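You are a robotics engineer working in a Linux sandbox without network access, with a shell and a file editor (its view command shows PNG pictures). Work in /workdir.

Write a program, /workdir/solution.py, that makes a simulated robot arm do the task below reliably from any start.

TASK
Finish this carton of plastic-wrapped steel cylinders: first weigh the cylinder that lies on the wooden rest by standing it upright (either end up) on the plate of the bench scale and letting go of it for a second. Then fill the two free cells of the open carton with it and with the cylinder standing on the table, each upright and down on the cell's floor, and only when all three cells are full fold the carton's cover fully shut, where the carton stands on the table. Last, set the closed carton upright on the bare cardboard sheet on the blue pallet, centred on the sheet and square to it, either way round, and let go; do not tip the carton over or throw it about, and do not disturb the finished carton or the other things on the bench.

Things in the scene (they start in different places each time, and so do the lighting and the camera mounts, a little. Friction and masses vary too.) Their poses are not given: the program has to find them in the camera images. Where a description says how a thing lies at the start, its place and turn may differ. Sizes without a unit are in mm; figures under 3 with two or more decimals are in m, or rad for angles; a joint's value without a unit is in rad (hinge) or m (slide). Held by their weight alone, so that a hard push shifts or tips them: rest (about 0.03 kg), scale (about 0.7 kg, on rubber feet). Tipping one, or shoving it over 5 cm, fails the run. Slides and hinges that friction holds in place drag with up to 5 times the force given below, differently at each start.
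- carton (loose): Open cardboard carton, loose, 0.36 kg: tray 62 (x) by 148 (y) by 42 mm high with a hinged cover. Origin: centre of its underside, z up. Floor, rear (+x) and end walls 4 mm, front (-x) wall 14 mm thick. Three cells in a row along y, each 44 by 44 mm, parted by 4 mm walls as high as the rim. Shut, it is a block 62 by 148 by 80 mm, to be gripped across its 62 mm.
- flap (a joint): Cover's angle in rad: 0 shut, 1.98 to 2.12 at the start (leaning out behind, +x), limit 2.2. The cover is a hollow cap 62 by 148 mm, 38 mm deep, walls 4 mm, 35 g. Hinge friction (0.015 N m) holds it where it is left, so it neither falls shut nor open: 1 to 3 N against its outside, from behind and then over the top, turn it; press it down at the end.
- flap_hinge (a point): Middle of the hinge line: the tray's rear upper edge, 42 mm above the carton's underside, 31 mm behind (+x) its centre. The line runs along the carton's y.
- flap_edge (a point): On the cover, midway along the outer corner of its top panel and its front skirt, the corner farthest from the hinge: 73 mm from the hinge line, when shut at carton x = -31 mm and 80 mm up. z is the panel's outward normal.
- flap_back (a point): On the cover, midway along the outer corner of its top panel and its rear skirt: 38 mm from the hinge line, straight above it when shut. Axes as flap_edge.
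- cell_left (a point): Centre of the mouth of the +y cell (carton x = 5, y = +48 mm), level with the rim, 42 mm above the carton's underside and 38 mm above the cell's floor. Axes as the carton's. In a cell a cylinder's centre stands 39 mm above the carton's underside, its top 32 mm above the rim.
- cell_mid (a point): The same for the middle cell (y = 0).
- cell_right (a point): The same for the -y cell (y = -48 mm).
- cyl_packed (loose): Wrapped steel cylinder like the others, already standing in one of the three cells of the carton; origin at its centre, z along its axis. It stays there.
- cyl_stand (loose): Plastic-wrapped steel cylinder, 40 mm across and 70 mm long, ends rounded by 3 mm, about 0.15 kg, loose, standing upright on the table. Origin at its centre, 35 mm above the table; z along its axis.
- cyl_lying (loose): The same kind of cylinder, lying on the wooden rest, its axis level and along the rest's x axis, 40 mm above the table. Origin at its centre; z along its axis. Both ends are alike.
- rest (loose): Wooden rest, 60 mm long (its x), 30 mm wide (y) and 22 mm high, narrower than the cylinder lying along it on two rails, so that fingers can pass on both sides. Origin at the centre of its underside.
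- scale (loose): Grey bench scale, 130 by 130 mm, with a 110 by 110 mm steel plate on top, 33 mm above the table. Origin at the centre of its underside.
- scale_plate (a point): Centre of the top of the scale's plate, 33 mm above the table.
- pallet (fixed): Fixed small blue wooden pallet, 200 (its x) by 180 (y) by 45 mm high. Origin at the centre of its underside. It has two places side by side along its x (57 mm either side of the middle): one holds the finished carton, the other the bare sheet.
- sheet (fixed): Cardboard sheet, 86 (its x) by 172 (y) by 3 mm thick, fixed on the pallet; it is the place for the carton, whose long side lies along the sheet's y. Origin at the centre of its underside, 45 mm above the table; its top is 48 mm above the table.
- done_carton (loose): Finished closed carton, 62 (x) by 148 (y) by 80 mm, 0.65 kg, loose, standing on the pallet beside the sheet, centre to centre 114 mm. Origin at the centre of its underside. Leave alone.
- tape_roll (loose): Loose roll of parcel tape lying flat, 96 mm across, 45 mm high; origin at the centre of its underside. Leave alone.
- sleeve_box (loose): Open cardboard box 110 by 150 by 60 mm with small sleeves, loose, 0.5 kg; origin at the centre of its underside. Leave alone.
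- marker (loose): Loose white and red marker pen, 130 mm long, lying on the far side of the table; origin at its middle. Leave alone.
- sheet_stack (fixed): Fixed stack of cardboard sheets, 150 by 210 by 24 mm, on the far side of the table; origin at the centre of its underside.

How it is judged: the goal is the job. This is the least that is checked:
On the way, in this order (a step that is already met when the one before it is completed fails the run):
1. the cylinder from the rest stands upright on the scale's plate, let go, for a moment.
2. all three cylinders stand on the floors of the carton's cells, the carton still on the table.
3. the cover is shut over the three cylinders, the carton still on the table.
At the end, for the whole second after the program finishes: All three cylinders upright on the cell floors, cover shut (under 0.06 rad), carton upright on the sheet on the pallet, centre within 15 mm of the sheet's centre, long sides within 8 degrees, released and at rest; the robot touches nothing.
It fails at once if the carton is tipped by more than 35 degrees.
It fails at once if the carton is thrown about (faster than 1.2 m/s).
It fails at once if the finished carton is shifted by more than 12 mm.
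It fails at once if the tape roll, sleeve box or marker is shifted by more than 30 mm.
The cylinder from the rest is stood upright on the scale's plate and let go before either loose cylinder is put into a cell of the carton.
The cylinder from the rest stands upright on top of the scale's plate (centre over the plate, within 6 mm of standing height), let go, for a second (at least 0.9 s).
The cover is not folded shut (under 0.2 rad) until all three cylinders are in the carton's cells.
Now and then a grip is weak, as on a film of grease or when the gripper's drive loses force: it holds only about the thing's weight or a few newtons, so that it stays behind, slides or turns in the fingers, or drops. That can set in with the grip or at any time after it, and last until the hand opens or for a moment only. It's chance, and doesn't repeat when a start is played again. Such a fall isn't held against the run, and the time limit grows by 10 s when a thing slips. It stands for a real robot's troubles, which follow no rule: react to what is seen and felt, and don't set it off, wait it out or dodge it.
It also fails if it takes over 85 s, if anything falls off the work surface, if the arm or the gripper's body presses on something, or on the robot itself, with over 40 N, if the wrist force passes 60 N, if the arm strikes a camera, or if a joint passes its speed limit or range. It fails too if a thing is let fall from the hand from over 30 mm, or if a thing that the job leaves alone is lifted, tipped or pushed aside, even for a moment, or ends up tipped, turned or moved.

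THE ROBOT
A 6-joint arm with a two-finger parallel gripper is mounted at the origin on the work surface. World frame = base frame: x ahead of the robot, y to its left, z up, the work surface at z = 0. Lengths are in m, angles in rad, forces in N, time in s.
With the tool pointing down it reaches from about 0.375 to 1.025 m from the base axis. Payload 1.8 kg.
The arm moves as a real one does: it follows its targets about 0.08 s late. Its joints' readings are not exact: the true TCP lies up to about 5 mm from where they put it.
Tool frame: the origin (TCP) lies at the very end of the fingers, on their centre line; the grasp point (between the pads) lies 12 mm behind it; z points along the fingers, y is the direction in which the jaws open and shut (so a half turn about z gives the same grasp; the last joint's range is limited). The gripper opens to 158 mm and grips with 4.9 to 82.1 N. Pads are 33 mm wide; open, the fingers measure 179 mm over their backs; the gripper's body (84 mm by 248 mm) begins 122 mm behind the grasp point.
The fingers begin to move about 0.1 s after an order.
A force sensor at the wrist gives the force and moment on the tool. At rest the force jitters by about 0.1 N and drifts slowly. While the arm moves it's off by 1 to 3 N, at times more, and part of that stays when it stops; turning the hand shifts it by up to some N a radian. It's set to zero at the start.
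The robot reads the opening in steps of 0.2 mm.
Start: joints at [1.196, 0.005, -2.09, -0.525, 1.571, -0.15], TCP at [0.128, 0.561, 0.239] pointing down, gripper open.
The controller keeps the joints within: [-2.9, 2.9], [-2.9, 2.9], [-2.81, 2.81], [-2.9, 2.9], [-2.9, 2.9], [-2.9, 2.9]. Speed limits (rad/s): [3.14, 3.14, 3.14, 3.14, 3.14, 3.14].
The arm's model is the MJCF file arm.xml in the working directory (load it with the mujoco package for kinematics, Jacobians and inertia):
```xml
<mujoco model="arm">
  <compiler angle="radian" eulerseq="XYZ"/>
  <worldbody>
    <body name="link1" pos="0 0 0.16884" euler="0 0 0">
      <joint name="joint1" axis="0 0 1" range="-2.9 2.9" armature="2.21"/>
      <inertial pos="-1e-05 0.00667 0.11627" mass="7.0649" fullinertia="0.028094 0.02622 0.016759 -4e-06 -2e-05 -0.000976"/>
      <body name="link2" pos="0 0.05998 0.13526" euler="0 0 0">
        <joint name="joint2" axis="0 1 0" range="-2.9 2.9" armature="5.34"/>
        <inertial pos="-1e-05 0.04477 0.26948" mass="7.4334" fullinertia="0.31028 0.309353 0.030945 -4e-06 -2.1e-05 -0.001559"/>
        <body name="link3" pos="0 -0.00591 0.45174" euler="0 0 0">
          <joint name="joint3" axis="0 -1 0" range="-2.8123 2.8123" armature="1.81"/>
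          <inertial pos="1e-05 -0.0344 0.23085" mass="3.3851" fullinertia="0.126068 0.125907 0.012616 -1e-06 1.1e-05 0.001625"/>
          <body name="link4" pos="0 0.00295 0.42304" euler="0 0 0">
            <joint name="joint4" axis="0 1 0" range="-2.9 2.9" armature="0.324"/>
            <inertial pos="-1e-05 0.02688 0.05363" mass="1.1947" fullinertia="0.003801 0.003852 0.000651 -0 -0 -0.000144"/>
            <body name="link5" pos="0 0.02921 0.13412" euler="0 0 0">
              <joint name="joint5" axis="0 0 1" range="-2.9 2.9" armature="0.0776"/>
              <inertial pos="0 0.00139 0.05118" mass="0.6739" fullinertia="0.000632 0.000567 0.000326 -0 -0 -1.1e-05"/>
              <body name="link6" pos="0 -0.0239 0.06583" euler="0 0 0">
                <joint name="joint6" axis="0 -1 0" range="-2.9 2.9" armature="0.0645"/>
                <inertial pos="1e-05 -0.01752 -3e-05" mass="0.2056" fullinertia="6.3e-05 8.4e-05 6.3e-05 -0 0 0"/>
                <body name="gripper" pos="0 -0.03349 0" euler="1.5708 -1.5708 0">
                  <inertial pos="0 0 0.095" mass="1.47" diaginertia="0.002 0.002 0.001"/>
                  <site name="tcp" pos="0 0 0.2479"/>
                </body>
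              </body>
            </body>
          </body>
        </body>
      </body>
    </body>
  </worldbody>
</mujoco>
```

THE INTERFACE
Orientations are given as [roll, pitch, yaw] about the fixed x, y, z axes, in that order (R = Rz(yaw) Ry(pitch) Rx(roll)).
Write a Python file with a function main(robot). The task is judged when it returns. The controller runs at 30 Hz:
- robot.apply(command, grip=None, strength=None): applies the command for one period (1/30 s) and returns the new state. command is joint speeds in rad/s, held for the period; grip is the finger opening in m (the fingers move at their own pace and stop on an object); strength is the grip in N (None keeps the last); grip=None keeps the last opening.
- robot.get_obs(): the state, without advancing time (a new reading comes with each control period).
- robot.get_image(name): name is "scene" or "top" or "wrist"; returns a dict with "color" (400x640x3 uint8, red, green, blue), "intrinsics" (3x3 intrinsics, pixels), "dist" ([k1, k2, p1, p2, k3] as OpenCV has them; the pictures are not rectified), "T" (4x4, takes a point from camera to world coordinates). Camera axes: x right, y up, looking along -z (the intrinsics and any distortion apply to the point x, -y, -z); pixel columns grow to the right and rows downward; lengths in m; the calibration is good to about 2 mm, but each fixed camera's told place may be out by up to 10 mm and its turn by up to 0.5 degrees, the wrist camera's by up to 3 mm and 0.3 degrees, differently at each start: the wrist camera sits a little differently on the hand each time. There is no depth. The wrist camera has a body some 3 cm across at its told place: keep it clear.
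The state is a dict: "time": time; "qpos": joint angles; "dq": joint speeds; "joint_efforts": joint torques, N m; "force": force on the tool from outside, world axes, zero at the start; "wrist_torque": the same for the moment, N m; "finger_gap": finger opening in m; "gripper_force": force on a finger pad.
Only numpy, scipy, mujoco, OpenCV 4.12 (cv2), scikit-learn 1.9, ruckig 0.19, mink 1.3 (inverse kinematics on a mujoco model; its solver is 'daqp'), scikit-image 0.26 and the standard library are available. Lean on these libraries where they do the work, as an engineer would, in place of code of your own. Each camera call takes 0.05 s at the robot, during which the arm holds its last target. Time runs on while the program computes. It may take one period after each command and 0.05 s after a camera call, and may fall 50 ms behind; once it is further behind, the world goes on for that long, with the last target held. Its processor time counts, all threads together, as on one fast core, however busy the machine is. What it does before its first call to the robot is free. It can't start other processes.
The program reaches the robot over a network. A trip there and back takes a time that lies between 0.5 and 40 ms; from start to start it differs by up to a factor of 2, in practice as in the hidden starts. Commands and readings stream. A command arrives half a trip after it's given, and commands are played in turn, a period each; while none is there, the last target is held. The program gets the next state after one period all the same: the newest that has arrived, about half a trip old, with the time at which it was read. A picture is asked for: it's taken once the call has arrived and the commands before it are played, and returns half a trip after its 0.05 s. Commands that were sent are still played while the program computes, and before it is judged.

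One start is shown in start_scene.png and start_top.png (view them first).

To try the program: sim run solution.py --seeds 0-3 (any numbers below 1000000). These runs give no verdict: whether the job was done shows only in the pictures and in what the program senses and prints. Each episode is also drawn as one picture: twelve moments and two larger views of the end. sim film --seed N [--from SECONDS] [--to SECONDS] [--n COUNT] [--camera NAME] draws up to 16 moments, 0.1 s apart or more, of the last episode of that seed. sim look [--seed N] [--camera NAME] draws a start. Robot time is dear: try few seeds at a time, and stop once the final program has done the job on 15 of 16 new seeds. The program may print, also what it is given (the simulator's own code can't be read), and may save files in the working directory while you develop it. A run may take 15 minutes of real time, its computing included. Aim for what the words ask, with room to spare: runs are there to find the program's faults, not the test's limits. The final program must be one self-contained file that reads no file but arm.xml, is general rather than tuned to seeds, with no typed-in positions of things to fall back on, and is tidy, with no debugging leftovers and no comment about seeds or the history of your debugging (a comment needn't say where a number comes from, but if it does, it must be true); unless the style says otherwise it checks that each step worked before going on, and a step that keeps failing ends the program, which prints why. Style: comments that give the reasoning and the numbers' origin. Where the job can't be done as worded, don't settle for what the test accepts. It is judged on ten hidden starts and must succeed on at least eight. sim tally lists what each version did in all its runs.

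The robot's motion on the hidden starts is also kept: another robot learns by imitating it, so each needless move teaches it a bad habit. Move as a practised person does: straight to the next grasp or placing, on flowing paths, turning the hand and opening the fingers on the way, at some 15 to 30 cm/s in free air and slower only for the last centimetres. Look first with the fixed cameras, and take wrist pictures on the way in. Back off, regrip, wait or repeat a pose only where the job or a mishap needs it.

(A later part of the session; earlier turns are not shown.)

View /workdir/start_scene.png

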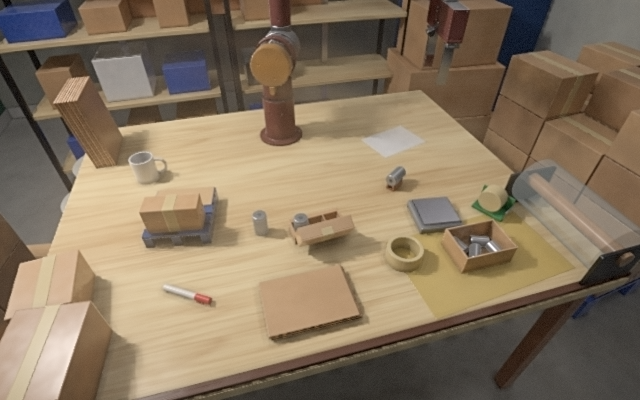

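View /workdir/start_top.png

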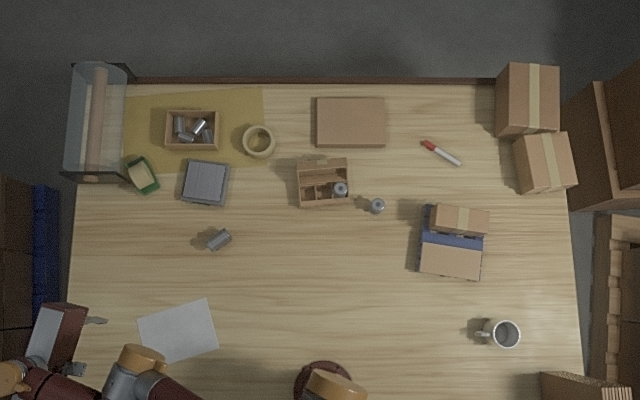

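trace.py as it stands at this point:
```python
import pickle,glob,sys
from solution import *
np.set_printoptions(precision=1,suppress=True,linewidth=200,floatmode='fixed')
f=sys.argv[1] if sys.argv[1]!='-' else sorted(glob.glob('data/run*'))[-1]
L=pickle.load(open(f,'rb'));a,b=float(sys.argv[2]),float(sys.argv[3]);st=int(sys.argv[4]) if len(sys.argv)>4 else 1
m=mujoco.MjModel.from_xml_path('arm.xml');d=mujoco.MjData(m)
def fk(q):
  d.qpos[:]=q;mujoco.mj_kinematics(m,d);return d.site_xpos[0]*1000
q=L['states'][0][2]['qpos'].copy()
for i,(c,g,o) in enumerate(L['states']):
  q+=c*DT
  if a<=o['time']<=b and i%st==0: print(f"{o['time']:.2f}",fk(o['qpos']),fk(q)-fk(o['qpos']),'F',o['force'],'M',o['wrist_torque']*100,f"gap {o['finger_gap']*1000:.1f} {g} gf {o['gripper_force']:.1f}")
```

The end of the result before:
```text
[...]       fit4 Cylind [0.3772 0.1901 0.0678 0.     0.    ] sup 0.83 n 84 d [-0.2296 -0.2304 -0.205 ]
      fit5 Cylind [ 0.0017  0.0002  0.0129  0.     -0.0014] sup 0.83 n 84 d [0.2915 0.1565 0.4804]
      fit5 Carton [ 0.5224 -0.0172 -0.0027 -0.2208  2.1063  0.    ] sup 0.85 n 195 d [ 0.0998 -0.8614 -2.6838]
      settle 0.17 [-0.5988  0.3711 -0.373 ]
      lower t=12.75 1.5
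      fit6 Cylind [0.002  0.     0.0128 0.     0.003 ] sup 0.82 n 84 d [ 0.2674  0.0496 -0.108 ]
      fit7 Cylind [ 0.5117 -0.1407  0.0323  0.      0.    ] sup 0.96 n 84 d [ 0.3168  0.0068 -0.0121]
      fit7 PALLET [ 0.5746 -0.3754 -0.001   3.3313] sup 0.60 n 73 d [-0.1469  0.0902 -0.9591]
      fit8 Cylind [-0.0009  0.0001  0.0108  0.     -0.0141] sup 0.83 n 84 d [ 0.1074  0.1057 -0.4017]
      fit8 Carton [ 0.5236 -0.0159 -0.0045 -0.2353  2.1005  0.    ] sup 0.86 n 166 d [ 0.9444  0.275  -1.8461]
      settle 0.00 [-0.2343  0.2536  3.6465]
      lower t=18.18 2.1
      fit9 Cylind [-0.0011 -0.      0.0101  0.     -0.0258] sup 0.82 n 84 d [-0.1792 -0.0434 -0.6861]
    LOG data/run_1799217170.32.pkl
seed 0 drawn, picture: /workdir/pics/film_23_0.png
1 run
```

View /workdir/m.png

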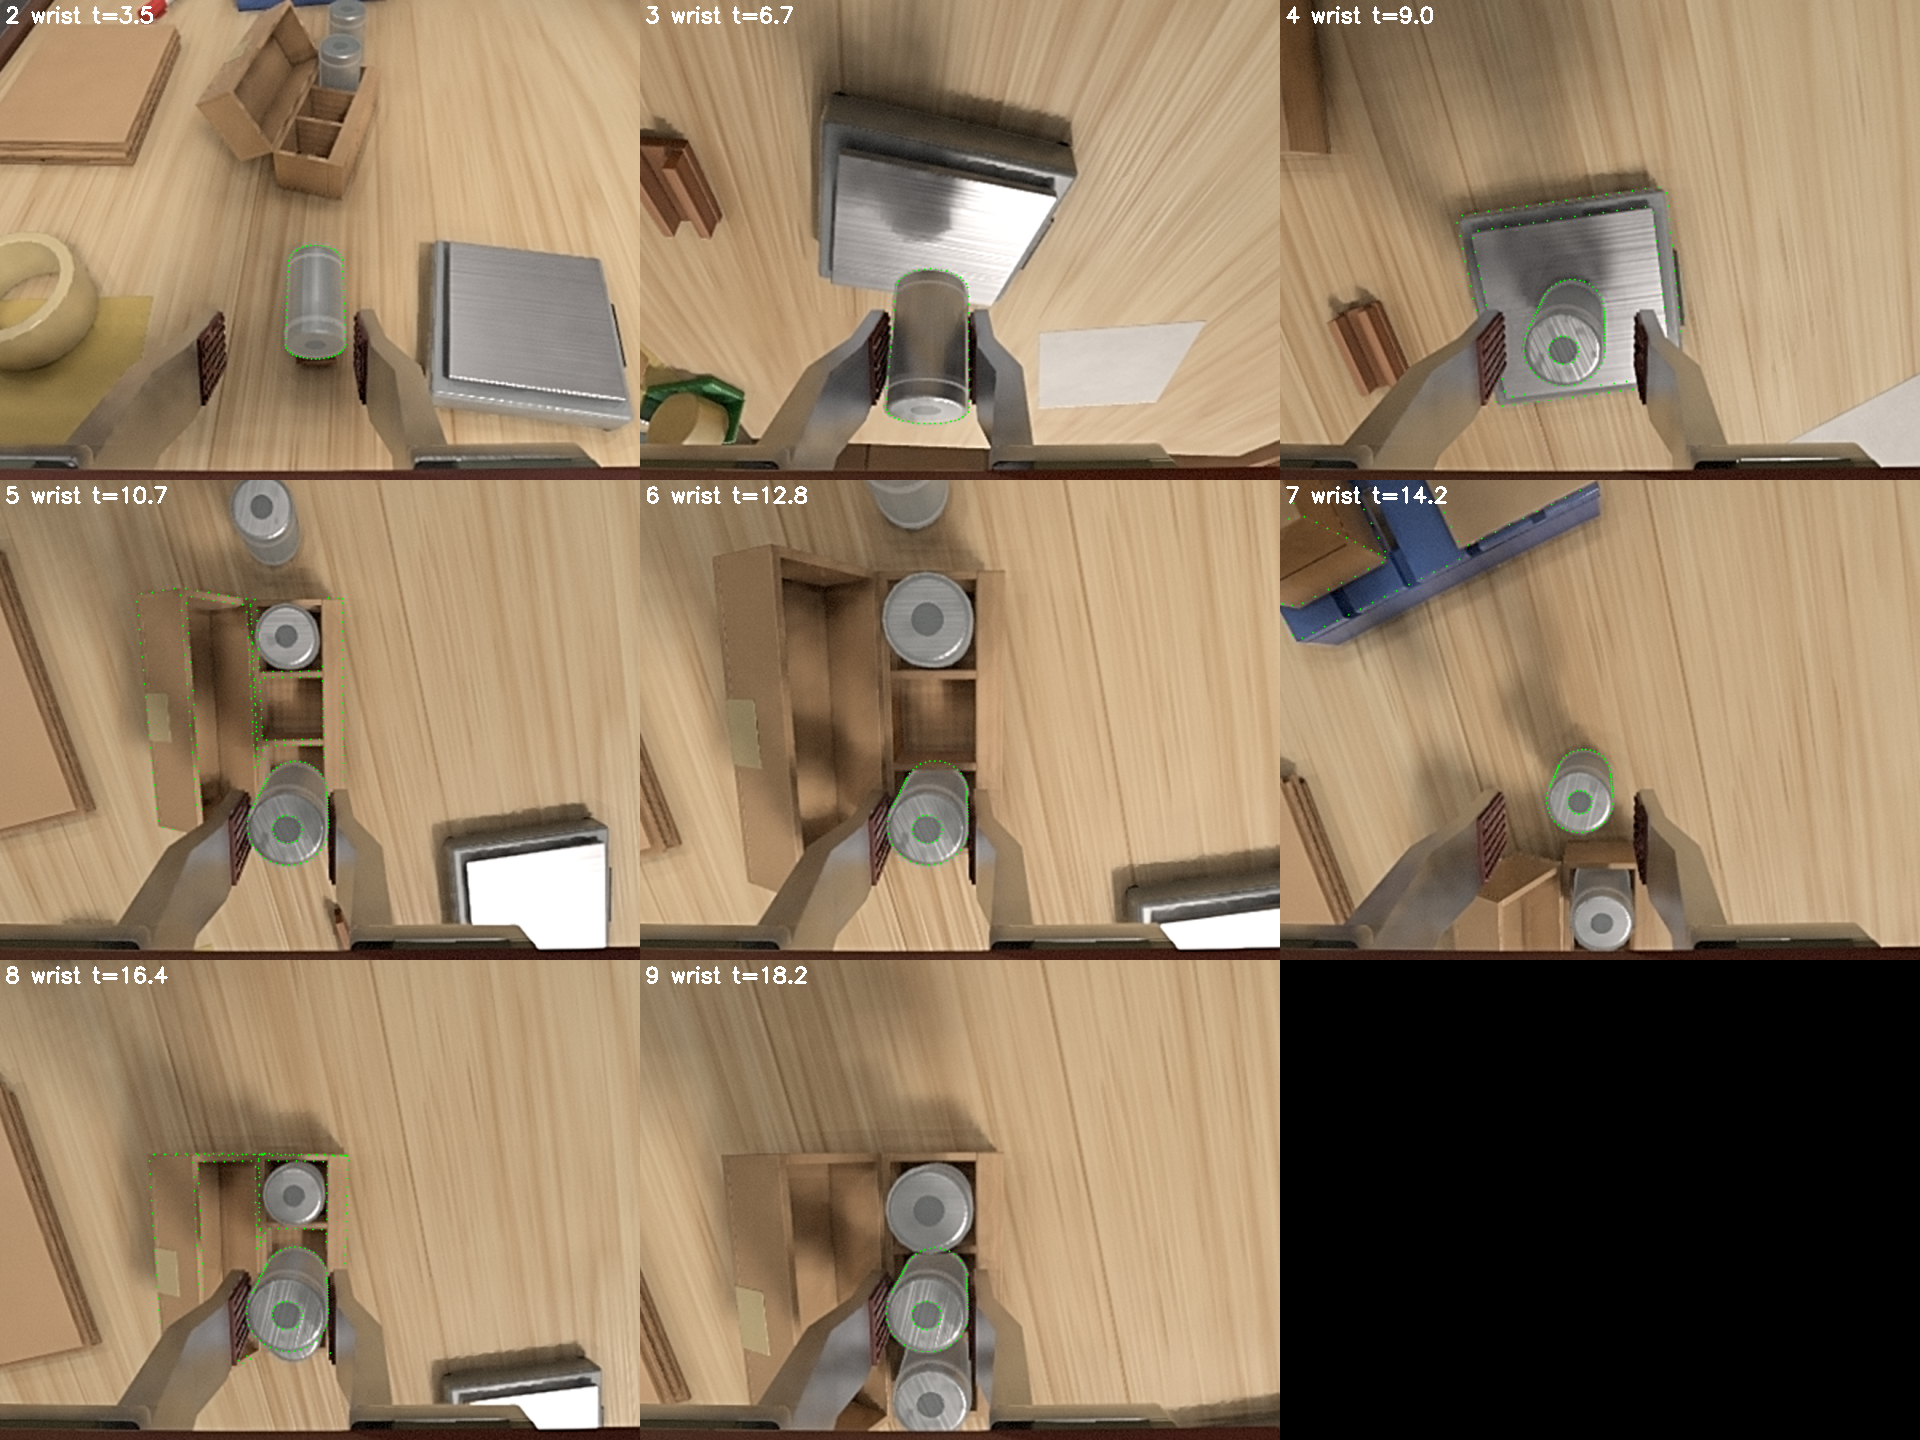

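```bash
cd /workdir; python trace.py - 11.3 12.9; echo; python trace.py - 16.9 22.1; sim film --seed 0 --from 18.4 --to 22 --n 12 --camera wrist
```

```text
11.32 [537.8  27.7  98.9] [-4.8  4.2 -9.9] F [-1.7 -5.0 -2.7] M [-15.7   4.7  -3.6] gap 39.3 0.0 gf 25.0
11.35 [537.2  28.0  95.4] [-4.3  4.2 -7.6] F [-1.4 -4.5 -3.0] M [-15.8   4.5  -3.6] gap 39.3 0.0 gf 25.0
11.38 [536.7  28.2  92.9] [-3.8  4.4 -5.5] F [-1.1 -5.2 -3.4] M [-21.7   3.2  -3.5] gap 39.3 0.0 gf 25.0
11.42 [536.5  28.6  91.4] [-3.4  4.2 -4.0] F [-1.1 -5.7 -4.2] M [-21.6   6.4  -3.7] gap 39.3 0.0 gf 25.0
11.45 [536.5  29.3  90.9] [-3.3  3.7 -3.2] F [-1.1 -4.7 -3.7] M [-18.2   6.9  -4.4] gap 39.3 0.0 gf 25.0
11.48 [536.9  30.0  91.1] [-3.4  3.1 -3.3] F [-1.1 -3.9 -3.3] M [-15.2   8.2  -4.7] gap 39.3 0.0 gf 25.0
11.52 [537.5  30.6  91.8] [-3.9  2.6 -3.8] F [-1.2 -4.3 -2.0] M [-15.0   8.0  -4.6] gap 39.3 0.0 gf 25.0
11.55 [538.2  31.0  92.3] [-4.5  2.1 -4.3] F [-0.3 -3.9 -0.9] M [-14.3  -1.9  -3.0] gap 39.3 0.0 gf 25.0
11.58 [538.5  31.3  92.4] [-4.8  1.7 -4.6] F [-0.0 -4.0 -1.4] M [-12.5  -5.5  -3.9] gap 39.3 0.0 gf 25.0
11.62 [538.2  31.5  92.2] [-4.6  1.4 -5.2] F [-1.0 -4.5 -1.7] M [-18.2   3.6  -4.6] gap 39.3 0.0 gf 25.0
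11.65 [537.9  31.6  92.0] [-4.3  1.1 -6.0] F [-0.8 -4.2 -1.4] M [-17.1   6.6  -3.5] gap 39.3 0.0 gf 25.0
11.68 [537.9  31.8  91.9] [-4.2  0.7 -7.0] F [-1.0 -4.3 -0.9] M [-15.4   9.5  -4.2] gap 39.3 0.0 gf 25.0
11.72 [538.2  31.9  91.6] [-4.5  0.5 -7.9] F [-1.0 -4.5 -0.7] M [-15.7   3.9  -5.7] gap 39.3 0.0 gf 25.0
11.75 [538.5  31.8  90.8] [-4.8  0.3 -8.5] F [-0.0 -4.9 -0.6] M [-12.1   0.1  -4.3] gap 39.3 0.0 gf 25.0
11.78 [538.4  31.6  89.5] [-4.7  0.3 -8.5] F [ 0.2 -5.3 -0.9] M [-21.3  -1.6  -3.7] gap 39.3 0.0 gf 25.0
11.82 [538.0  31.6  87.9] [-4.3  0.1 -8.2] F [-1.2 -5.3 -1.3] M [-21.1   4.3  -3.7] gap 39.3 0.0 gf 25.0
11.85 [537.5  31.8  86.2] [-3.8 -0.3 -7.6] F [-1.2 -4.9 -1.2] M [-15.7   3.6  -3.5] gap 39.3 0.0 gf 25.0
11.88 [537.1  31.9  84.5] [-3.3 -0.6 -7.0] F [-1.2 -4.8 -2.5] M [-16.9   5.4  -3.4] gap 39.3 0.0 gf 25.0
11.92 [536.8  31.8  82.9] [-2.9 -0.7 -6.1] F [ 0.1 -4.6 -1.5] M [-18.1   4.2  -4.0] gap 39.3 0.0 gf 25.0
11.95 [536.7  31.7  81.7] [-2.6 -0.8 -5.0] F [ 0.6 -5.0 -2.6] M [-22.7  -6.5  -4.8] gap 39.3 0.0 gf 25.0
11.98 [536.7  31.7  80.8] [-2.5 -1.0 -4.3] F [ 0.1 -4.6 -2.2] M [-21.6  -7.5  -3.8] gap 39.3 0.0 gf 25.0
12.02 [536.8  31.8  80.4] [-2.4 -1.3 -4.5] F [-0.7 -4.6 -2.6] M [-18.9   4.6  -4.3] gap 39.3 0.0 gf 25.0
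12.05 [537.1  31.8  80.2] [-2.5 -1.5 -5.5] F [-1.3 -4.3 -2.2] M [-20.1   9.4  -4.1] gap 39.3 0.0 gf 25.0
12.08 [537.8  31.7  80.0] [-3.0 -1.6 -7.4] F [-0.8 -4.4 -1.2] M [-22.2  11.0  -5.7] gap 39.3 0.0 gf 25.0
12.12 [538.6  31.6  79.5] [-3.9 -1.7 -9.6] F [-0.5 -4.8 -0.1] M [-25.5   7.4  -4.0] gap 39.3 0.0 gf 25.0
12.15 [539.4  31.4  78.2] [ -4.7  -1.7 -11.4] F [ 0.4 -4.9 -0.0] M [-29.3   1.9  -4.1] gap 39.3 0.0 gf 25.0
12.18 [539.8  31.4  75.9] [ -5.2  -1.8 -12.5] F [ 0.1 -4.5  0.5] M [-29.5   1.4  -4.7] gap 39.3 0.0 gf 25.0
12.22 [539.6  31.2  72.6] [ -5.1  -1.9 -12.6] F [-0.3 -5.2  0.3] M [-28.6   0.1  -5.1] gap 39.3 0.0 gf 25.0
12.25 [538.9  31.2  68.7] [ -4.6  -1.9 -11.9] F [-0.3 -3.2 -1.2] M [-19.6   0.1  -4.4] gap 39.3 0.0 gf 25.0
12.28 [537.9  31.1  64.5] [ -3.6  -2.0 -10.4] F [-0.6 -3.6 -2.4] M [-14.8   2.6  -4.1] gap 39.3 0.0 gf 25.0
12.32 [536.9  30.8  60.5] [-2.6 -1.8 -8.3] F [-0.6 -3.7 -2.9] M [-14.8   5.9  -3.6] gap 39.3 0.0 gf 25.0
12.35 [536.3  30.4  57.2] [-1.9 -1.5 -6.1] F [ 0.4 -3.7 -3.2] M [-22.6 -21.3  -4.4] gap 39.3 0.0 gf 25.0
12.38 [536.2  29.9  54.9] [-1.6 -1.0 -4.3] F [-0.6 -4.0 -3.1] M [-23.9 -12.3  -3.9] gap 39.3 0.0 gf 25.0
12.42 [536.2  29.6  53.5] [-1.4 -0.7 -3.1] F [-1.4 -3.9 -3.1] M [-22.5   1.4  -4.3] gap 39.3 0.0 gf 25.0
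12.45 [536.3  29.5  52.8] [-1.3 -0.5 -2.7] F [-1.7 -4.5 -2.5] M [-21.4   9.2  -5.0] gap 39.3 0.0 gf 25.0
12.48 [536.9  29.6  52.8] [-1.6 -0.4 -3.1] F [-1.3 -3.6 -2.1] M [-16.1   8.4  -3.7] gap 39.3 0.0 gf 25.0
12.52 [537.8  29.5  53.1] [-2.3 -0.3 -4.0] F [-0.7 -3.4 -2.0] M [-16.4   3.5  -4.2] gap 39.3 0.0 gf 25.0
12.55 [538.8  29.4  53.5] [-3.2 -0.1 -4.9] F [-0.4 -3.7 -0.6] M [-16.8  -1.7  -2.8] gap 39.3 0.0 gf 25.0
12.58 [539.3  29.2  53.5] [-3.9  0.2 -5.6] F [-0.2 -4.1 -1.1] M [-18.6  -2.6  -3.8] gap 39.3 0.0 gf 25.0
12.62 [539.5  29.2  53.0] [-4.2  0.3 -6.0] F [-0.6 -4.1 -0.8] M [-18.5   1.9  -4.2] gap 39.3 0.0 gf 25.0
12.65 [539.4  29.3  52.4] [-4.3  0.4 -6.2] F [-0.6 -4.0 -1.3] M [-16.9   4.6  -3.7] gap 39.3 0.0 gf 25.0
12.68 [539.3  29.3  51.6] [-4.4  0.5 -6.3] F [-0.7 -4.4 -1.7] M [-15.8   1.4  -3.3] gap 39.3 0.0 gf 25.0
12.72 [539.1  29.3  50.7] [-4.3  0.6 -6.3] F [-1.3 -4.4 -1.3] M [-17.9   5.3  -3.9] gap 39.3 0.0 gf 25.0
12.75 [539.7  29.1  50.6] [-5.0  0.9 -7.0] F [-4.3 -4.5  6.3] M [-13.7  90.4  -4.7] gap 39.3 0.0 gf 25.0
12.84 [540.5  29.0  50.5] [-6.1  1.2 -7.0] F [-12.2  -3.6  22.5] M [  1.3 336.7 -14.7] gap 39.3 0.05 gf 25.2
12.88 [540.7  28.9  50.5] [-6.6  1.4 -7.2] F [-11.0  -3.6  20.3] M [  0.8 304.7 -15.0] gap 39.3 0.05 gf 25.1

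16.91 [528.7 -17.4  99.1] [ -5.9   1.1 -12.4] F [-0.0 -4.3 -2.5] M [-14.0   2.9  -3.5] gap 39.3 0.0 gf 25.0
16.94 [528.4 -17.5  95.2] [ -5.7   1.1 -10.5] F [-0.6 -4.9 -2.8] M [-14.4   1.3  -3.8] gap 39.3 0.0 gf 25.0
16.98 [528.0 -17.6  91.9] [-5.3  1.2 -8.3] F [-1.2 -4.3 -2.5] M [-15.4  -0.0  -4.0] gap 39.3 0.0 gf 25.0
17.01 [527.5 -17.6  89.4] [-4.9  1.2 -6.3] F [-0.3 -5.3 -2.5] M [-17.3   1.2  -4.5] gap 39.3 0.0 gf 25.0
17.04 [527.0 -17.6  87.7] [-4.3  1.1 -4.9] F [-1.1 -5.0 -2.0] M [-16.3   4.1  -4.2] gap 39.3 0.0 gf 25.0
17.07 [526.8 -17.4  87.0] [-4.0  0.9 -4.6] F [-1.0 -4.1 -2.2] M [-12.5   8.3  -3.7] gap 39.3 0.0 gf 25.0
17.11 [527.1 -17.4  86.9] [-4.1  0.8 -5.4] F [-1.2 -3.6 -0.8] M [-10.8   8.2  -4.5] gap 39.3 0.0 gf 25.0
17.14 [527.8 -17.5  87.2] [-4.7  0.9 -6.6] F [-0.6 -3.4 -0.5] M [-14.0   3.8  -4.9] gap 39.3 0.0 gf 25.0
17.18 [528.6 -17.7  87.2] [-5.4  1.0 -7.7] F [-0.5 -4.1 -0.1] M [-16.0  -1.2  -3.6] gap 39.3 0.0 gf 25.0
17.21 [529.0 -17.8  86.6] [-5.9  1.1 -8.4] F [-0.0 -4.6 -0.8] M [-16.7  -3.5  -2.9] gap 39.3 0.0 gf 25.0
17.24 [528.9 -17.8  85.5] [-5.8  1.1 -8.5] F [-0.3 -4.7 -0.4] M [-17.2  -1.4  -2.5] gap 39.3 0.0 gf 25.0
17.27 [528.3 -17.7  83.9] [-5.4  1.0 -8.3] F [-0.3 -4.5 -1.0] M [-15.3   0.5  -4.1] gap 39.3 0.0 gf 25.0
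17.31 [527.7 -17.5  82.2] [-4.7  0.8 -7.8] F [-1.7 -4.2 -1.7] M [-14.0   5.4  -4.2] gap 39.3 0.0 gf 25.0
17.34 [527.1 -17.4  80.5] [-4.0  0.7 -7.1] F [-0.9 -4.6 -2.1] M [-14.4   6.1  -4.4] gap 39.3 0.0 gf 25.0
17.38 [526.7 -17.4  78.9] [-3.5  0.6 -6.2] F [-1.0 -4.6 -2.5] M [-15.8   4.2  -4.2] gap 39.3 0.0 gf 25.0
17.41 [526.4 -17.3  77.6] [-3.0  0.5 -5.0] F [-0.8 -4.3 -2.5] M [-15.7   3.6  -3.4] gap 39.3 0.0 gf 25.0
17.44 [526.3 -17.3  76.7] [-2.6  0.4 -4.2] F [-1.0 -4.7 -2.8] M [-14.5   4.3  -4.7] gap 39.3 0.0 gf 25.0
17.48 [526.3 -17.3  76.1] [-2.4  0.3 -4.3] F [-0.9 -4.0 -2.5] M [-15.7   8.0  -4.3] gap 39.3 0.0 gf 25.0
17.51 [526.7 -17.4  76.0] [-2.6  0.4 -5.4] F [-1.2 -4.5 -2.2] M [-15.0  10.1  -5.8] gap 39.3 0.0 gf 25.0
17.54 [527.6 -17.6  76.0] [-3.2  0.4 -7.4] F [-1.0 -3.8 -1.4] M [-14.9   7.3  -4.2] gap 39.3 0.0 gf 25.0
17.57 [528.7 -17.7  75.6] [-4.3  0.6 -9.7] F [-1.1 -3.6 -0.9] M [-13.4   1.3  -3.9] gap 39.3 0.0 gf 25.0
17.61 [529.5 -17.9  74.4] [ -5.2   0.8 -11.6] F [-1.8 -3.1  2.3] M [-1.5 70.5 -4.6] gap 39.3 0.0 gf 25.0
17.64 [529.4 -17.9  71.7] [ -5.1   0.7 -12.3] F [-0.2 -3.1 -0.4] M [-11.7  15.6  -4.0] gap 39.3 0.0 gf 25.0
17.68 [528.9 -17.8  68.2] [ -4.8   0.6 -12.1] F [-1.7 -2.9 -1.3] M [-13.1   3.6  -3.9] gap 39.3 0.0 gf 25.0
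17.71 [528.4 -17.8  64.4] [ -4.3   0.6 -11.5] F [-2.2 -4.2 -1.4] M [-11.9  -0.2  -2.9] gap 39.3 0.0 gf 25.0
17.74 [527.8 -17.8  60.6] [ -3.7   0.6 -10.3] F [-1.8 -5.1 -1.6] M [-20.1   4.6  -4.7] gap 39.3 0.0 gf 25.0
17.77 [527.2 -17.6  56.9] [-3.0  0.4 -8.5] F [-1.1 -3.8 -2.5] M [-13.0   3.5  -3.7] gap 39.3 0.0 gf 25.0
17.81 [526.6 -17.4  53.6] [-2.3  0.2 -6.4] F [-0.8 -4.5 -2.3] M [-12.5   3.0  -4.2] gap 39.3 0.0 gf 25.0
17.84 [526.1 -17.4  51.1] [-1.6  0.1 -4.3] F [-0.6 -3.7 -2.7] M [-12.2   5.2  -3.8] gap 39.3 0.0 gf 25.0
17.88 [525.8 -17.5  49.4] [-1.1  0.2 -2.9] F [-0.8 -4.1 -3.5] M [-17.1   9.0  -4.8] gap 39.3 0.0 gf 25.0
17.91 [526.1 -17.5  48.8] [-1.1  0.1 -2.6] F [-1.2 -3.9 -3.1] M [-14.6   8.6  -3.7] gap 39.3 0.0 gf 25.0
17.94 [526.9 -17.5  49.0] [-1.6  0.1 -3.2] F [-1.1 -3.6 -1.5] M [-12.3   6.1  -4.9] gap 39.3 0.0 gf 25.0
17.98 [528.1 -17.6  49.5] [-2.6  0.1 -4.2] F [-1.0 -3.3 -0.4] M [-11.8  -1.3  -3.5] gap 39.3 0.0 gf 25.0
18.01 [529.0 -17.9  49.8] [-3.5  0.4 -5.1] F [-0.5 -4.1 -0.6] M [-16.1  -5.3  -3.8] gap 39.3 0.0 gf 25.0
18.04 [529.2 -18.0  49.6] [-3.8  0.6 -5.7] F [-1.2 -4.4 -0.3] M [-12.4  23.1  -3.8] gap 39.3 0.0 gf 25.0
18.07 [529.1 -17.9  48.9] [-3.8  0.5 -5.8] F [-0.8 -3.8 -0.9] M [-16.1   6.2  -4.5] gap 39.3 0.0 gf 25.0
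18.11 [529.1 -17.8  48.2] [-4.0  0.3 -6.0] F [-1.0 -3.8 -1.6] M [-9.4  5.0 -3.1] gap 39.3 0.0 gf 25.0
18.14 [529.3 -17.9  47.6] [-4.2  0.5 -6.2] F [-1.7 -4.3 -0.3] M [-8.1 22.9 -3.4] gap 39.3 0.0 gf 25.0
18.18 [529.4 -18.3  47.4] [-4.5  0.8 -6.8] F [-10.6  -3.1  15.8] M [ 31.6 306.3  -5.9] gap 39.3 0.0 gf 25.1
18.27 [530.6 -18.4  47.3] [-5.8  1.1 -6.9] F [-11.8  -2.9  21.5] M [ 36.5 344.0  -4.4] gap 39.3 0.05 gf 25.2
18.30 [530.6 -18.5  47.3] [-6.2  1.2 -7.1] F [-10.6  -3.3  20.6] M [ 35.2 319.1  -5.8] gap 39.3 0.05 gf 25.1
18.33 [530.6 -18.4  47.3] [-6.5  1.2 -6.9] F [-10.1  -3.5  19.6] M [ 14.8 294.4  -7.3] gap 39.3 0.05 gf 25.1
18.37 [530.6 -17.8  46.8] [-6.8  0.7 -6.0] F [ 0.4 -3.6  1.9] M [-2.6 -6.6 -4.4] gap 42.8 0.05 gf 0.0
18.40 [529.5 -18.2  45.7] [-6.1  1.1 -4.5] F [ 0.2 -4.3 -1.2] M [-20.0  -2.9  -4.3] gap 46.5 0.05 gf 0.0
18.43 [528.6 -18.3  45.4] [-5.2  1.2 -3.9] F [-3.1 -5.0 -0.7] M [-23.8  23.5  -5.1] gap 48.1 0.05 gf 0.0
18.47 [528.9 -17.8  45.7] [-5.6  0.8 -3.8] F [-1.0 -4.3 -0.3] M [-16.0   7.2  -3.7] gap 49.0 0.05 gf 0.0
18.50 [529.3 -17.3  45.8] [-6.1  0.2 -3.1] F [ 1.0 -3.3  1.1] M [ -1.1 -19.5  -4.9] gap 49.6 0.05 gf 0.0
18.53 [528.0 -17.7  45.3] [-4.9  0.6 -1.1] F [-0.3 -4.6  1.2] M [-19.8  -9.0  -4.3] gap 49.8 0.05 gf 0.0
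18.57 [525.9 -17.8  44.6] [-2.7  0.6  2.1] F [-2.0 -5.0 -0.8] M [-30.4   9.9  -4.8] gap 50.0 0.05 gf 0.0
18.60 [524.5 -17.0  45.0] [-1.0 -0.2  5.4] F [-1.8 -3.5 -2.8] M [-17.0  -3.5  -3.9] gap 50.0 0.05 gf 0.2
18.63 [523.8 -16.4  46.9] [ 0.1 -0.9  8.2] F [-0.6 -2.7 -3.0] M [-7.8 -8.0 -3.8] gap 50.0 0.05 gf 0.1
18.67 [523.2 -16.5  50.1] [ 1.1 -0.9 10.5] F [-0.4 -4.7 -2.5] M [-15.1  -6.1  -4.4] gap 50.0 0.05 gf 0.1
18.70 [522.7 -16.7  54.2] [ 2.1 -0.8 12.5] F [-0.3 -5.4 -1.9] M [-25.7   1.7  -4.4] gap 50.0 0.05 gf 0.1
18.73 [522.5 -16.4  59.2] [ 2.8 -1.2 14.2] F [-1.0 -4.2 -1.1] M [-15.5   1.8  -3.9] gap 50.0 0.05 gf 0.1
18.77 [522.8 -16.2  65.2] [ 3.3 -1.7 15.1] F [-1.4 -4.4 -0.8] M [-9.7  0.8 -4.0] gap 50.0 0.05 gf 0.1
18.80 [523.6 -16.5  72.1] [ 4.2 -1.9 15.2] F [-1.6 -2.2 -0.0] M [-13.3   8.8  -4.0] gap 50.0 0.0 gf 0.0
18.83 [524.9 -16.9  79.3] [ 5.5 -2.1 14.3] F [-2.1 -1.9 -0.1] M [-18.7  12.5  -4.8] gap 50.0 0.0 gf 0.0
18.87 [526.9 -17.1  86.6] [ 7.3 -2.8 12.7] F [-2.9 -2.2 -0.8] M [-14.8  14.5  -3.1] gap 50.0 0.0 gf 0.0
18.90 [529.8 -17.3  93.6] [ 9.4 -3.8 10.2] F [-2.0 -3.1  0.5] M [-8.3 17.7 -3.2] gap 46.7 0.0 gf 0.0
18.93 [533.9 -18.1  99.9] [11.1 -4.6  6.7] F [-2.1 -2.5 -0.1] M [-10.0  22.3  -4.3] gap 39.9 0.0 gf 0.0
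18.97 [539.3 -19.1 105.3] [11.9 -5.2  2.9] F [-2.7 -3.5  0.6] M [-12.8  17.8  -4.6] gap 31.5 0.0 gf 0.0
19.00 [545.6 -20.1 109.5] [12.0 -5.8 -0.6] F [-1.3 -5.6  0.5] M [-12.6   2.6  -4.1] gap 22.3 0.0 gf 0.0
19.03 [552.1 -21.5 112.8] [11.9 -6.1 -4.0] F [-2.3 -3.6  1.4] M [-11.3   9.2  -5.5] gap 12.6 0.0 gf 0.0
19.07 [559.1 -23.3 115.0] [11.2 -6.1 -6.5] F [-3.5 -4.8  1.7] M [-17.6  10.9  -3.8] gap 6.2 0.0 gf 0.0
19.10 [566.2 -24.8 115.9] [10.5 -6.3 -7.7] F [-0.3 -4.3  2.2] M [-10.7  -7.7  -4.0] gap 3.1 0.0 gf 0.0
19.13 [572.2 -26.6 115.4] [10.7 -6.2 -7.5] F [-1.2 -5.6  1.1] M [-15.8  -3.5  -4.0] gap 1.5 0.0 gf 0.0
19.17 [577.6 -28.4 114.3] [11.7 -6.1 -6.6] F [-1.4 -5.4  0.6] M [-18.4   7.9  -3.9] gap 0.7 0.0 gf 0.0
19.20 [583.1 -29.9 113.2] [12.6 -6.3 -5.7] F [-2.2 -4.7  0.7] M [-16.4   8.3  -3.4] gap 0.5 0.0 gf 0.0
19.23 [589.0 -31.3 112.4] [13.1 -6.5 -5.0] F [-2.9 -3.6 -0.2] M [-15.0   7.8  -5.3] gap 0.5 0.0 gf 0.0
19.27 [595.3 -32.9 112.0] [13.3 -6.5 -5.4] F [-3.1 -4.2 -1.1] M [-16.0   7.6  -3.7] gap 0.5 0.0 gf 0.0
19.30 [601.9 -34.6 111.8] [13.0 -6.4 -6.9] F [-2.7 -4.4  0.2] M [-17.3   7.7  -4.2] gap 0.5 0.0 gf 0.0
19.33 [608.9 -36.3 111.6] [11.8 -6.1 -9.6] F [-1.8 -5.4 -1.3] M [-17.8   4.1  -6.0] gap 0.5 0.0 gf 0.0
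19.37 [616.0 -37.9 110.8] [  9.6  -5.7 -13.1] F [-0.2 -4.7  0.3] M [-19.3  -4.2  -4.1] gap 0.5 0.0 gf 0.0
19.40 [622.3 -39.4 108.7] [  7.0  -5.1 -16.5] F [ 0.8 -5.3  0.9] M [-19.4 -15.6  -4.1] gap 0.5 0.0 gf 0.0
19.43 [626.9 -40.7 104.8] [  4.5  -4.4 -18.8] F [ 0.6 -4.3  2.4] M [-21.6 -16.5  -4.1] gap 0.5 0.0 gf 0.0
19.47 [630.3 -41.7  99.1] [  2.4  -3.7 -19.6] F [-0.2 -5.2  1.1] M [-21.6 -17.9  -4.5] gap 0.5 0.0 gf 0.0
19.50 [632.1 -42.3  92.3] [  1.0  -3.2 -18.9] F [ 1.4 -4.6  0.9] M [-22.6 -18.3  -4.4] gap 0.5 0.0 gf 0.0
19.53 [632.6 -42.5  85.0] [  0.6  -2.9 -17.1] F [-0.4 -5.4 -0.3] M [-23.0 -12.3  -3.4] gap 0.5 0.0 gf 0.0
19.57 [632.4 -42.5  77.8] [  1.0  -3.0 -14.6] F [-1.1 -5.3 -2.3] M [-19.7  11.3  -3.6] gap 0.5 0.0 gf 0.0
19.60 [632.8 -42.3  71.9] [  0.9  -3.2 -12.2] F [-0.2 -3.5 -3.6] M [-16.0   5.2  -4.5] gap 0.5 0.0 gf 0.0
19.63 [633.8 -42.4  67.5] [  0.1  -3.1 -10.4] F [-0.9 -2.9 -1.7] M [-15.3  -3.1  -3.5] gap 0.5 0.0 gf 0.0
19.67 [634.5 -42.8  64.2] [-0.5 -2.8 -8.8] F [-0.9 -3.9 -2.1] M [-21.8   0.7  -4.0] gap 0.5 0.0 gf 0.0
19.70 [635.1 -42.9  61.6] [-1.2 -2.6 -7.2] F [-0.3 -4.9 -1.8] M [-20.9  -0.9  -4.0] gap 0.5 0.0 gf 0.0
19.73 [635.5 -42.9  59.7] [-1.8 -2.5 -5.8] F [-0.9 -4.0 -1.0] M [-15.8  -0.4  -4.0] gap 0.5 0.0 gf 0.0
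19.77 [635.7 -43.0  58.7] [-2.6 -2.3 -4.8] F [-0.5 -4.1 -1.2] M [-14.0   0.5  -3.4] gap 0.5 0.0 gf 0.0
19.80 [635.9 -43.4  58.4] [-4.1 -1.5 -4.5] F [-0.7 -3.8 -1.1] M [-18.0  -0.2  -4.3] gap 0.5 0.0 gf 0.0
19.83 [635.9 -43.8  58.8] [-6.4 -0.5 -4.8] F [-0.8 -4.7 -0.5] M [-20.3  -1.2  -4.9] gap 0.5 0.0 gf 0.0
19.87 [635.7 -44.0  58.9] [-9.0  0.5 -4.7] F [ 0.2 -5.7  1.0] M [-24.4 -11.6  -4.1] gap 0.5 0.0 gf 0.0
19.90 [634.0 -43.7  58.2] [-10.5   1.1  -3.0] F [ 0.6 -5.0  0.8] M [-20.4 -27.9  -4.5] gap 0.5 0.0 gf 0.0
19.93 [630.0 -43.2  57.1] [-8.7  1.3  1.0] F [ 0.3 -5.3 -0.8] M [-24.9 -11.8  -4.6] gap 0.5 0.0 gf 0.0
19.97 [625.2 -42.3  56.6] [-5.9  1.2  4.7] F [ 1.9 -6.4 -6.9] M [ -60.4 -159.0   -0.9] gap 0.4 0.0 gf 5.2
20.00 [622.9 -41.7  58.7] [-5.6  1.3  5.7] F [-0.2 -4.5 -5.0] M [-26.9  -4.0  -3.1] gap 0.4 0.0 gf 0.5
20.03 [621.9 -41.2  62.7] [-6.6  1.6  4.7] F [-0.8 -4.5 -1.7] M [-16.4  -9.9  -3.7] gap 0.4 0.0 gf 0.3
20.07 [621.0 -41.0  67.4] [-8.2  2.1  2.9] F [ 0.4 -4.6 -1.8] M [-21.8 -14.0  -3.6] gap 0.4 0.0 gf 0.3
20.10 [620.1 -40.7  71.9] [-9.9  2.7  1.0] F [ 1.4 -5.7 -0.2] M [-17.8 -22.9  -4.2] gap 0.4 0.0 gf 0.3
20.13 [618.4 -40.6  75.7] [-11.0   3.5  -0.6] F [ 1.5 -5.7  0.3] M [-22.0 -22.5  -4.1] gap 0.4 0.0 gf 0.3
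20.17 [616.0 -40.0  78.8] [-11.6   3.9  -1.6] F [ 1.1 -5.6  0.7] M [-21.2 -37.5  -3.6] gap 0.4 0.0 gf 0.8
20.20 [613.4 -39.4  81.6] [-12.1   4.3  -2.5] F [ 1.7 -5.2  1.7] M [-28.0 -62.5  -2.2] gap 0.4 0.0 gf 1.3
20.23 [610.8 -38.8  84.2] [-12.7   4.7  -3.3] F [ 1.3 -5.0  1.4] M [-26.0 -71.5  -3.3] gap 0.4 0.0 gf 1.4
20.27 [608.1 -38.2  86.7] [-13.2   5.1  -4.0] F [ 3.1 -5.7  3.3] M [-23.7 -93.4  -3.6] gap 0.4 0.0 gf 1.8
20.30 [605.3 -37.6  88.9] [-13.6   5.5  -4.5] F [ 3.4 -4.0  4.0] M [-22.4 -88.9  -2.8] gap 0.4 0.0 gf 1.6
20.33 [601.6 -36.9  90.5] [-13.3   5.9  -4.6] F [ 2.8 -5.1  2.9] M [-28.4 -68.0  -1.5] gap 0.4 0.0 gf 1.2
20.37 [597.3 -36.1  91.3] [-12.4   6.2  -4.0] F [ 1.3 -6.0  2.9] M [-35.7 -61.9  -1.0] gap 0.4 0.0 gf 1.3
20.40 [593.0 -35.1  91.9] [-11.4   6.3  -3.4] F [ 1.4 -5.2  2.5] M [-44.4 -59.9  -2.1] gap 0.4 0.0 gf 1.4
20.43 [589.0 -33.8  92.8] [-10.8   6.1  -3.1] F [ 1.1 -5.0  2.7] M [-48.4 -55.7  -1.2] gap 0.4 0.0 gf 1.5
20.47 [585.5 -32.6  93.9] [-10.5   6.0  -3.2] F [ 0.4 -5.9  2.8] M [-56.1 -47.5  -1.6] gap 0.4 0.0 gf 1.4
20.50 [582.2 -31.6  95.1] [-10.5   6.0  -3.5] F [ 0.3 -7.0  3.2] M [-75.8 -43.6  -1.0] gap 0.4 0.0 gf 1.5
20.53 [578.8 -30.3  96.0] [-10.5   5.7  -3.8] F [ 0.7 -6.3  3.2] M [-67.0 -34.3  -1.7] gap 0.4 0.0 gf 1.3
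20.57 [575.2 -29.1  96.7] [-10.3   5.4  -4.0] F [ 0.9 -6.6  3.2] M [-73.3 -30.7  -2.3] gap 0.4 0.0 gf 1.3
20.60 [571.4 -27.6  97.0] [-9.9  4.8 -4.1] F [ 1.6 -5.8  3.8] M [-64.1 -24.8  -1.9] gap 0.4 0.0 gf 1.7
20.63 [567.7 -26.4  97.3] [-9.5  4.5 -4.3] F [ 0.7 -7.5  3.3] M [-72.4 -20.6  -2.0] gap 0.4 0.0 gf 1.3
20.67 [563.7 -25.2  97.1] [-8.9  4.0 -4.3] F [ 0.2 -6.0  5.8] M [-63.2  -6.6  -3.2] gap 0.4 0.0 gf 2.6
20.70 [559.7 -24.1  96.8] [-8.2  3.6 -4.3] F [ 0.1 -5.9  4.2] M [-62.8   8.3  -2.1] gap 0.4 0.0 gf 2.1
20.73 [556.0 -23.1  96.5] [-7.7  3.4 -4.4] F [-2.4 -5.7  5.0] M [-63.7  23.2  -1.5] gap 0.5 0.0 gf 2.4
20.77 [552.5 -22.3  96.0] [-7.3  3.2 -4.6] F [-2.3 -5.9  4.9] M [-63.3  21.2  -3.0] gap 0.5 0.0 gf 1.9
20.80 [549.1 -21.5  95.3] [-7.0  3.0 -4.8] F [-1.8 -6.5  5.4] M [-57.8  28.8  -1.5] gap 0.5 0.0 gf 1.9
20.83 [545.6 -20.6  94.3] [-6.5  2.8 -5.0] F [-2.1 -5.8  5.3] M [-57.7  33.4  -2.4] gap 0.5 0.0 gf 1.7
20.87 [542.2 -19.8  93.2] [-6.1  2.6 -5.2] F [-1.6 -5.8  3.6] M [-57.0  38.2  -1.9] gap 0.5 0.0 gf 1.5
20.90 [539.0 -19.0  91.9] [-5.7  2.4 -5.4] F [-2.0 -5.9  2.2] M [-58.1  39.1  -2.6] gap 0.5 0.0 gf 1.3
20.93 [536.1 -18.0  90.4] [-5.4  1.9 -5.5] F [-1.5 -6.3  0.5] M [-47.9   6.3  -3.2] gap 0.5 0.0 gf 0.5
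20.97 [533.5 -16.8  88.9] [-5.0  1.1 -5.4] F [-0.1 -5.8 -0.1] M [-38.6   2.8  -3.3] gap 0.5 0.0 gf 0.4
21.00 [531.0 -16.0  87.3] [-4.3  0.6 -5.0] F [-1.9 -5.0  0.5] M [-32.0   4.1  -3.2] gap 0.4 0.0 gf 0.4
21.03 [528.9 -15.5  85.8] [-3.7  0.2 -4.4] F [-1.5 -4.5 -0.1] M [-28.7   0.4  -3.3] gap 0.4 0.0 gf 0.3
21.07 [527.2 -15.1  84.6] [-3.5 -0.1 -3.9] F [-0.4 -4.9 -0.3] M [-24.2  -2.6  -4.6] gap 0.4 0.0 gf 0.2
21.10 [526.0 -14.8  83.9] [-3.8 -0.2 -3.7] F [-0.3 -4.2  0.1] M [-20.9  -4.1  -3.2] gap 0.4 0.0 gf 0.2
21.13 [525.1 -14.6  83.4] [-4.4 -0.3 -3.8] F [-0.2 -3.6  0.2] M [-20.0  -7.6  -4.2] gap 0.4 0.0 gf 0.2
21.17 [524.2 -14.4  83.0] [-5.0 -0.4 -4.0] F [ 0.4 -4.3  0.5] M [-19.0 -11.2  -3.7] gap 0.4 0.0 gf 0.2
21.20 [523.1 -14.3  82.7] [-5.1 -0.4 -4.2] F [-0.1 -4.7  1.0] M [-22.0  -7.8  -3.9] gap 0.4 0.0 gf 0.2
21.23 [522.0 -14.0  82.4] [-4.9 -0.7 -4.2] F [ 0.6 -4.4  0.5] M [-19.8  -7.5  -4.4] gap 0.4 0.0 gf 0.2
21.27 [520.8 -13.9  82.0] [-4.2 -0.9 -4.2] F [-0.2 -3.7  0.6] M [-13.4  -4.6  -3.7] gap 0.4 0.0 gf 0.2
21.30 [519.8 -13.9  81.6] [-3.5 -1.0 -4.5] F [-1.2 -3.0 -0.1] M [-11.8   1.3  -4.2] gap 0.4 0.0 gf 0.2
21.33 [519.3 -14.0  81.2] [-3.3 -1.0 -4.9] F [-0.4 -3.7  0.2] M [-5.4  1.6 -4.1] gap 0.5 0.0 gf 0.3
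21.37 [519.2 -14.0  81.1] [-3.5 -1.0 -5.6] F [-0.9 -3.2  0.3] M [ 5.6  3.5 -4.7] gap 0.5 0.0 gf 0.4
21.40 [519.3 -14.6  81.3] [-3.8 -0.5 -6.6] F [-0.8 -3.4 -0.4] M [-18.2   7.5  -3.5] gap 0.5 0.0 gf 0.0
21.43 [519.6 -15.1  81.5] [-4.3  0.0 -7.7] F [-1.2 -4.2  0.3] M [-17.7   8.2  -4.3] gap 0.5 0.0 gf 0.0
21.47 [520.0 -15.3  81.5] [-5.1  0.3 -8.8] F [-0.8 -4.8  0.6] M [-21.2   3.7  -4.9] gap 0.5 0.0 gf 0.0
21.50 [520.2 -15.2  80.9] [-5.7  0.3 -9.3] F [-2.0 -3.4  3.2] M [-4.3 51.5 -4.2] gap 0.5 0.0 gf 1.3
21.53 [519.6 -15.1  79.7] [-5.5  0.3 -9.2] F [-4.0 -3.2  3.9] M [ 1.0 71.0 -4.6] gap 0.5 0.0 gf 1.4
21.57 [518.7 -14.8  78.1] [-4.8  0.1 -8.7] F [-2.9 -2.7  1.5] M [-2.3 66.3 -4.5] gap 0.5 0.0 gf 1.2
21.60 [518.1 -14.6  76.6] [-4.4  0.0 -8.2] F [-18.1  -0.3  31.6] M [ 83.2 477.8  -4.5] gap 0.5 0.0 gf 18.8
21.63 [518.9 -14.8  77.1] [-5.3  0.2 -8.7] F [-8.6 -3.1 11.8] M [ 22.2 222.2  -4.9] gap 0.5 0.0 gf 4.5
21.67 [519.7 -14.9  76.6] [-6.5  0.4 -8.3] F [-19.2   0.5  38.1] M [ 81.4 548.1  -5.9] gap 0.5 0.0 gf 21.0
21.70 [520.2 -15.1  76.9] [-7.5  0.6 -8.3] F [-8.8 -3.1 18.5] M [ 48.0 232.4  -5.8] gap 0.5 0.0 gf 8.2
21.73 [520.2 -15.1  76.7] [-8.3  0.6 -7.3] F [-11.2  -1.8  25.2] M [ 44.5 311.4  -6.7] gap 0.5 0.0 gf 13.0
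21.77 [520.1 -15.0  76.8] [-9.2  0.6 -6.1] F [-7.9 -2.1 19.2] M [ 22.5 220.3  -4.9] gap 0.5 0.0 gf 9.3
21.80 [520.0 -15.1  76.9] [-10.2   0.7  -4.7] F [-3.3 -3.1 12.6] M [16.4 90.3 -4.9] gap 0.5 0.0 gf 6.7
21.83 [519.3 -15.1  77.1] [-10.6   0.7  -3.2] F [ 3.8 -3.9  1.9] M [-16.8 -56.2  -4.6] gap 0.4 0.0 gf 0.8
21.87 [516.9 -14.9  77.1] [-9.1  0.6 -1.5] F [ 1.0 -4.8  1.7] M [-25.4 -17.3  -4.9] gap 0.4 0.0 gf 0.3
21.90 [513.9 -14.2  77.3] [-6.7 -0.2 -0.1] F [-1.9 -4.5 -0.3] M [-21.4  12.6  -4.7] gap 0.5 0.0 gf 0.0
21.93 [511.8 -13.3  78.0] [-4.7 -1.1  0.3] F [-1.3 -3.1  0.3] M [-5.3 13.3 -3.5] gap 0.5 0.0 gf 0.0
21.97 [510.8 -13.3  79.3] [-3.5 -1.3 -0.4] F [-2.3 -3.4 -0.3] M [-14.0  15.9  -3.6] gap 0.5 0.0 gf 0.0
22.00 [510.9 -13.5  81.0] [-3.3 -1.2 -1.6] F [-1.9 -4.1  0.9] M [-21.1  10.7  -3.9] gap 0.5 0.0 gf 0.0
22.03 [511.6 -13.6  82.5] [-3.6 -1.4 -2.6] F [-0.6 -4.1  1.4] M [-17.1  -2.8  -3.1] gap 0.5 0.0 gf 0.0
picture: /workdir/pics/part_0_0.png
```

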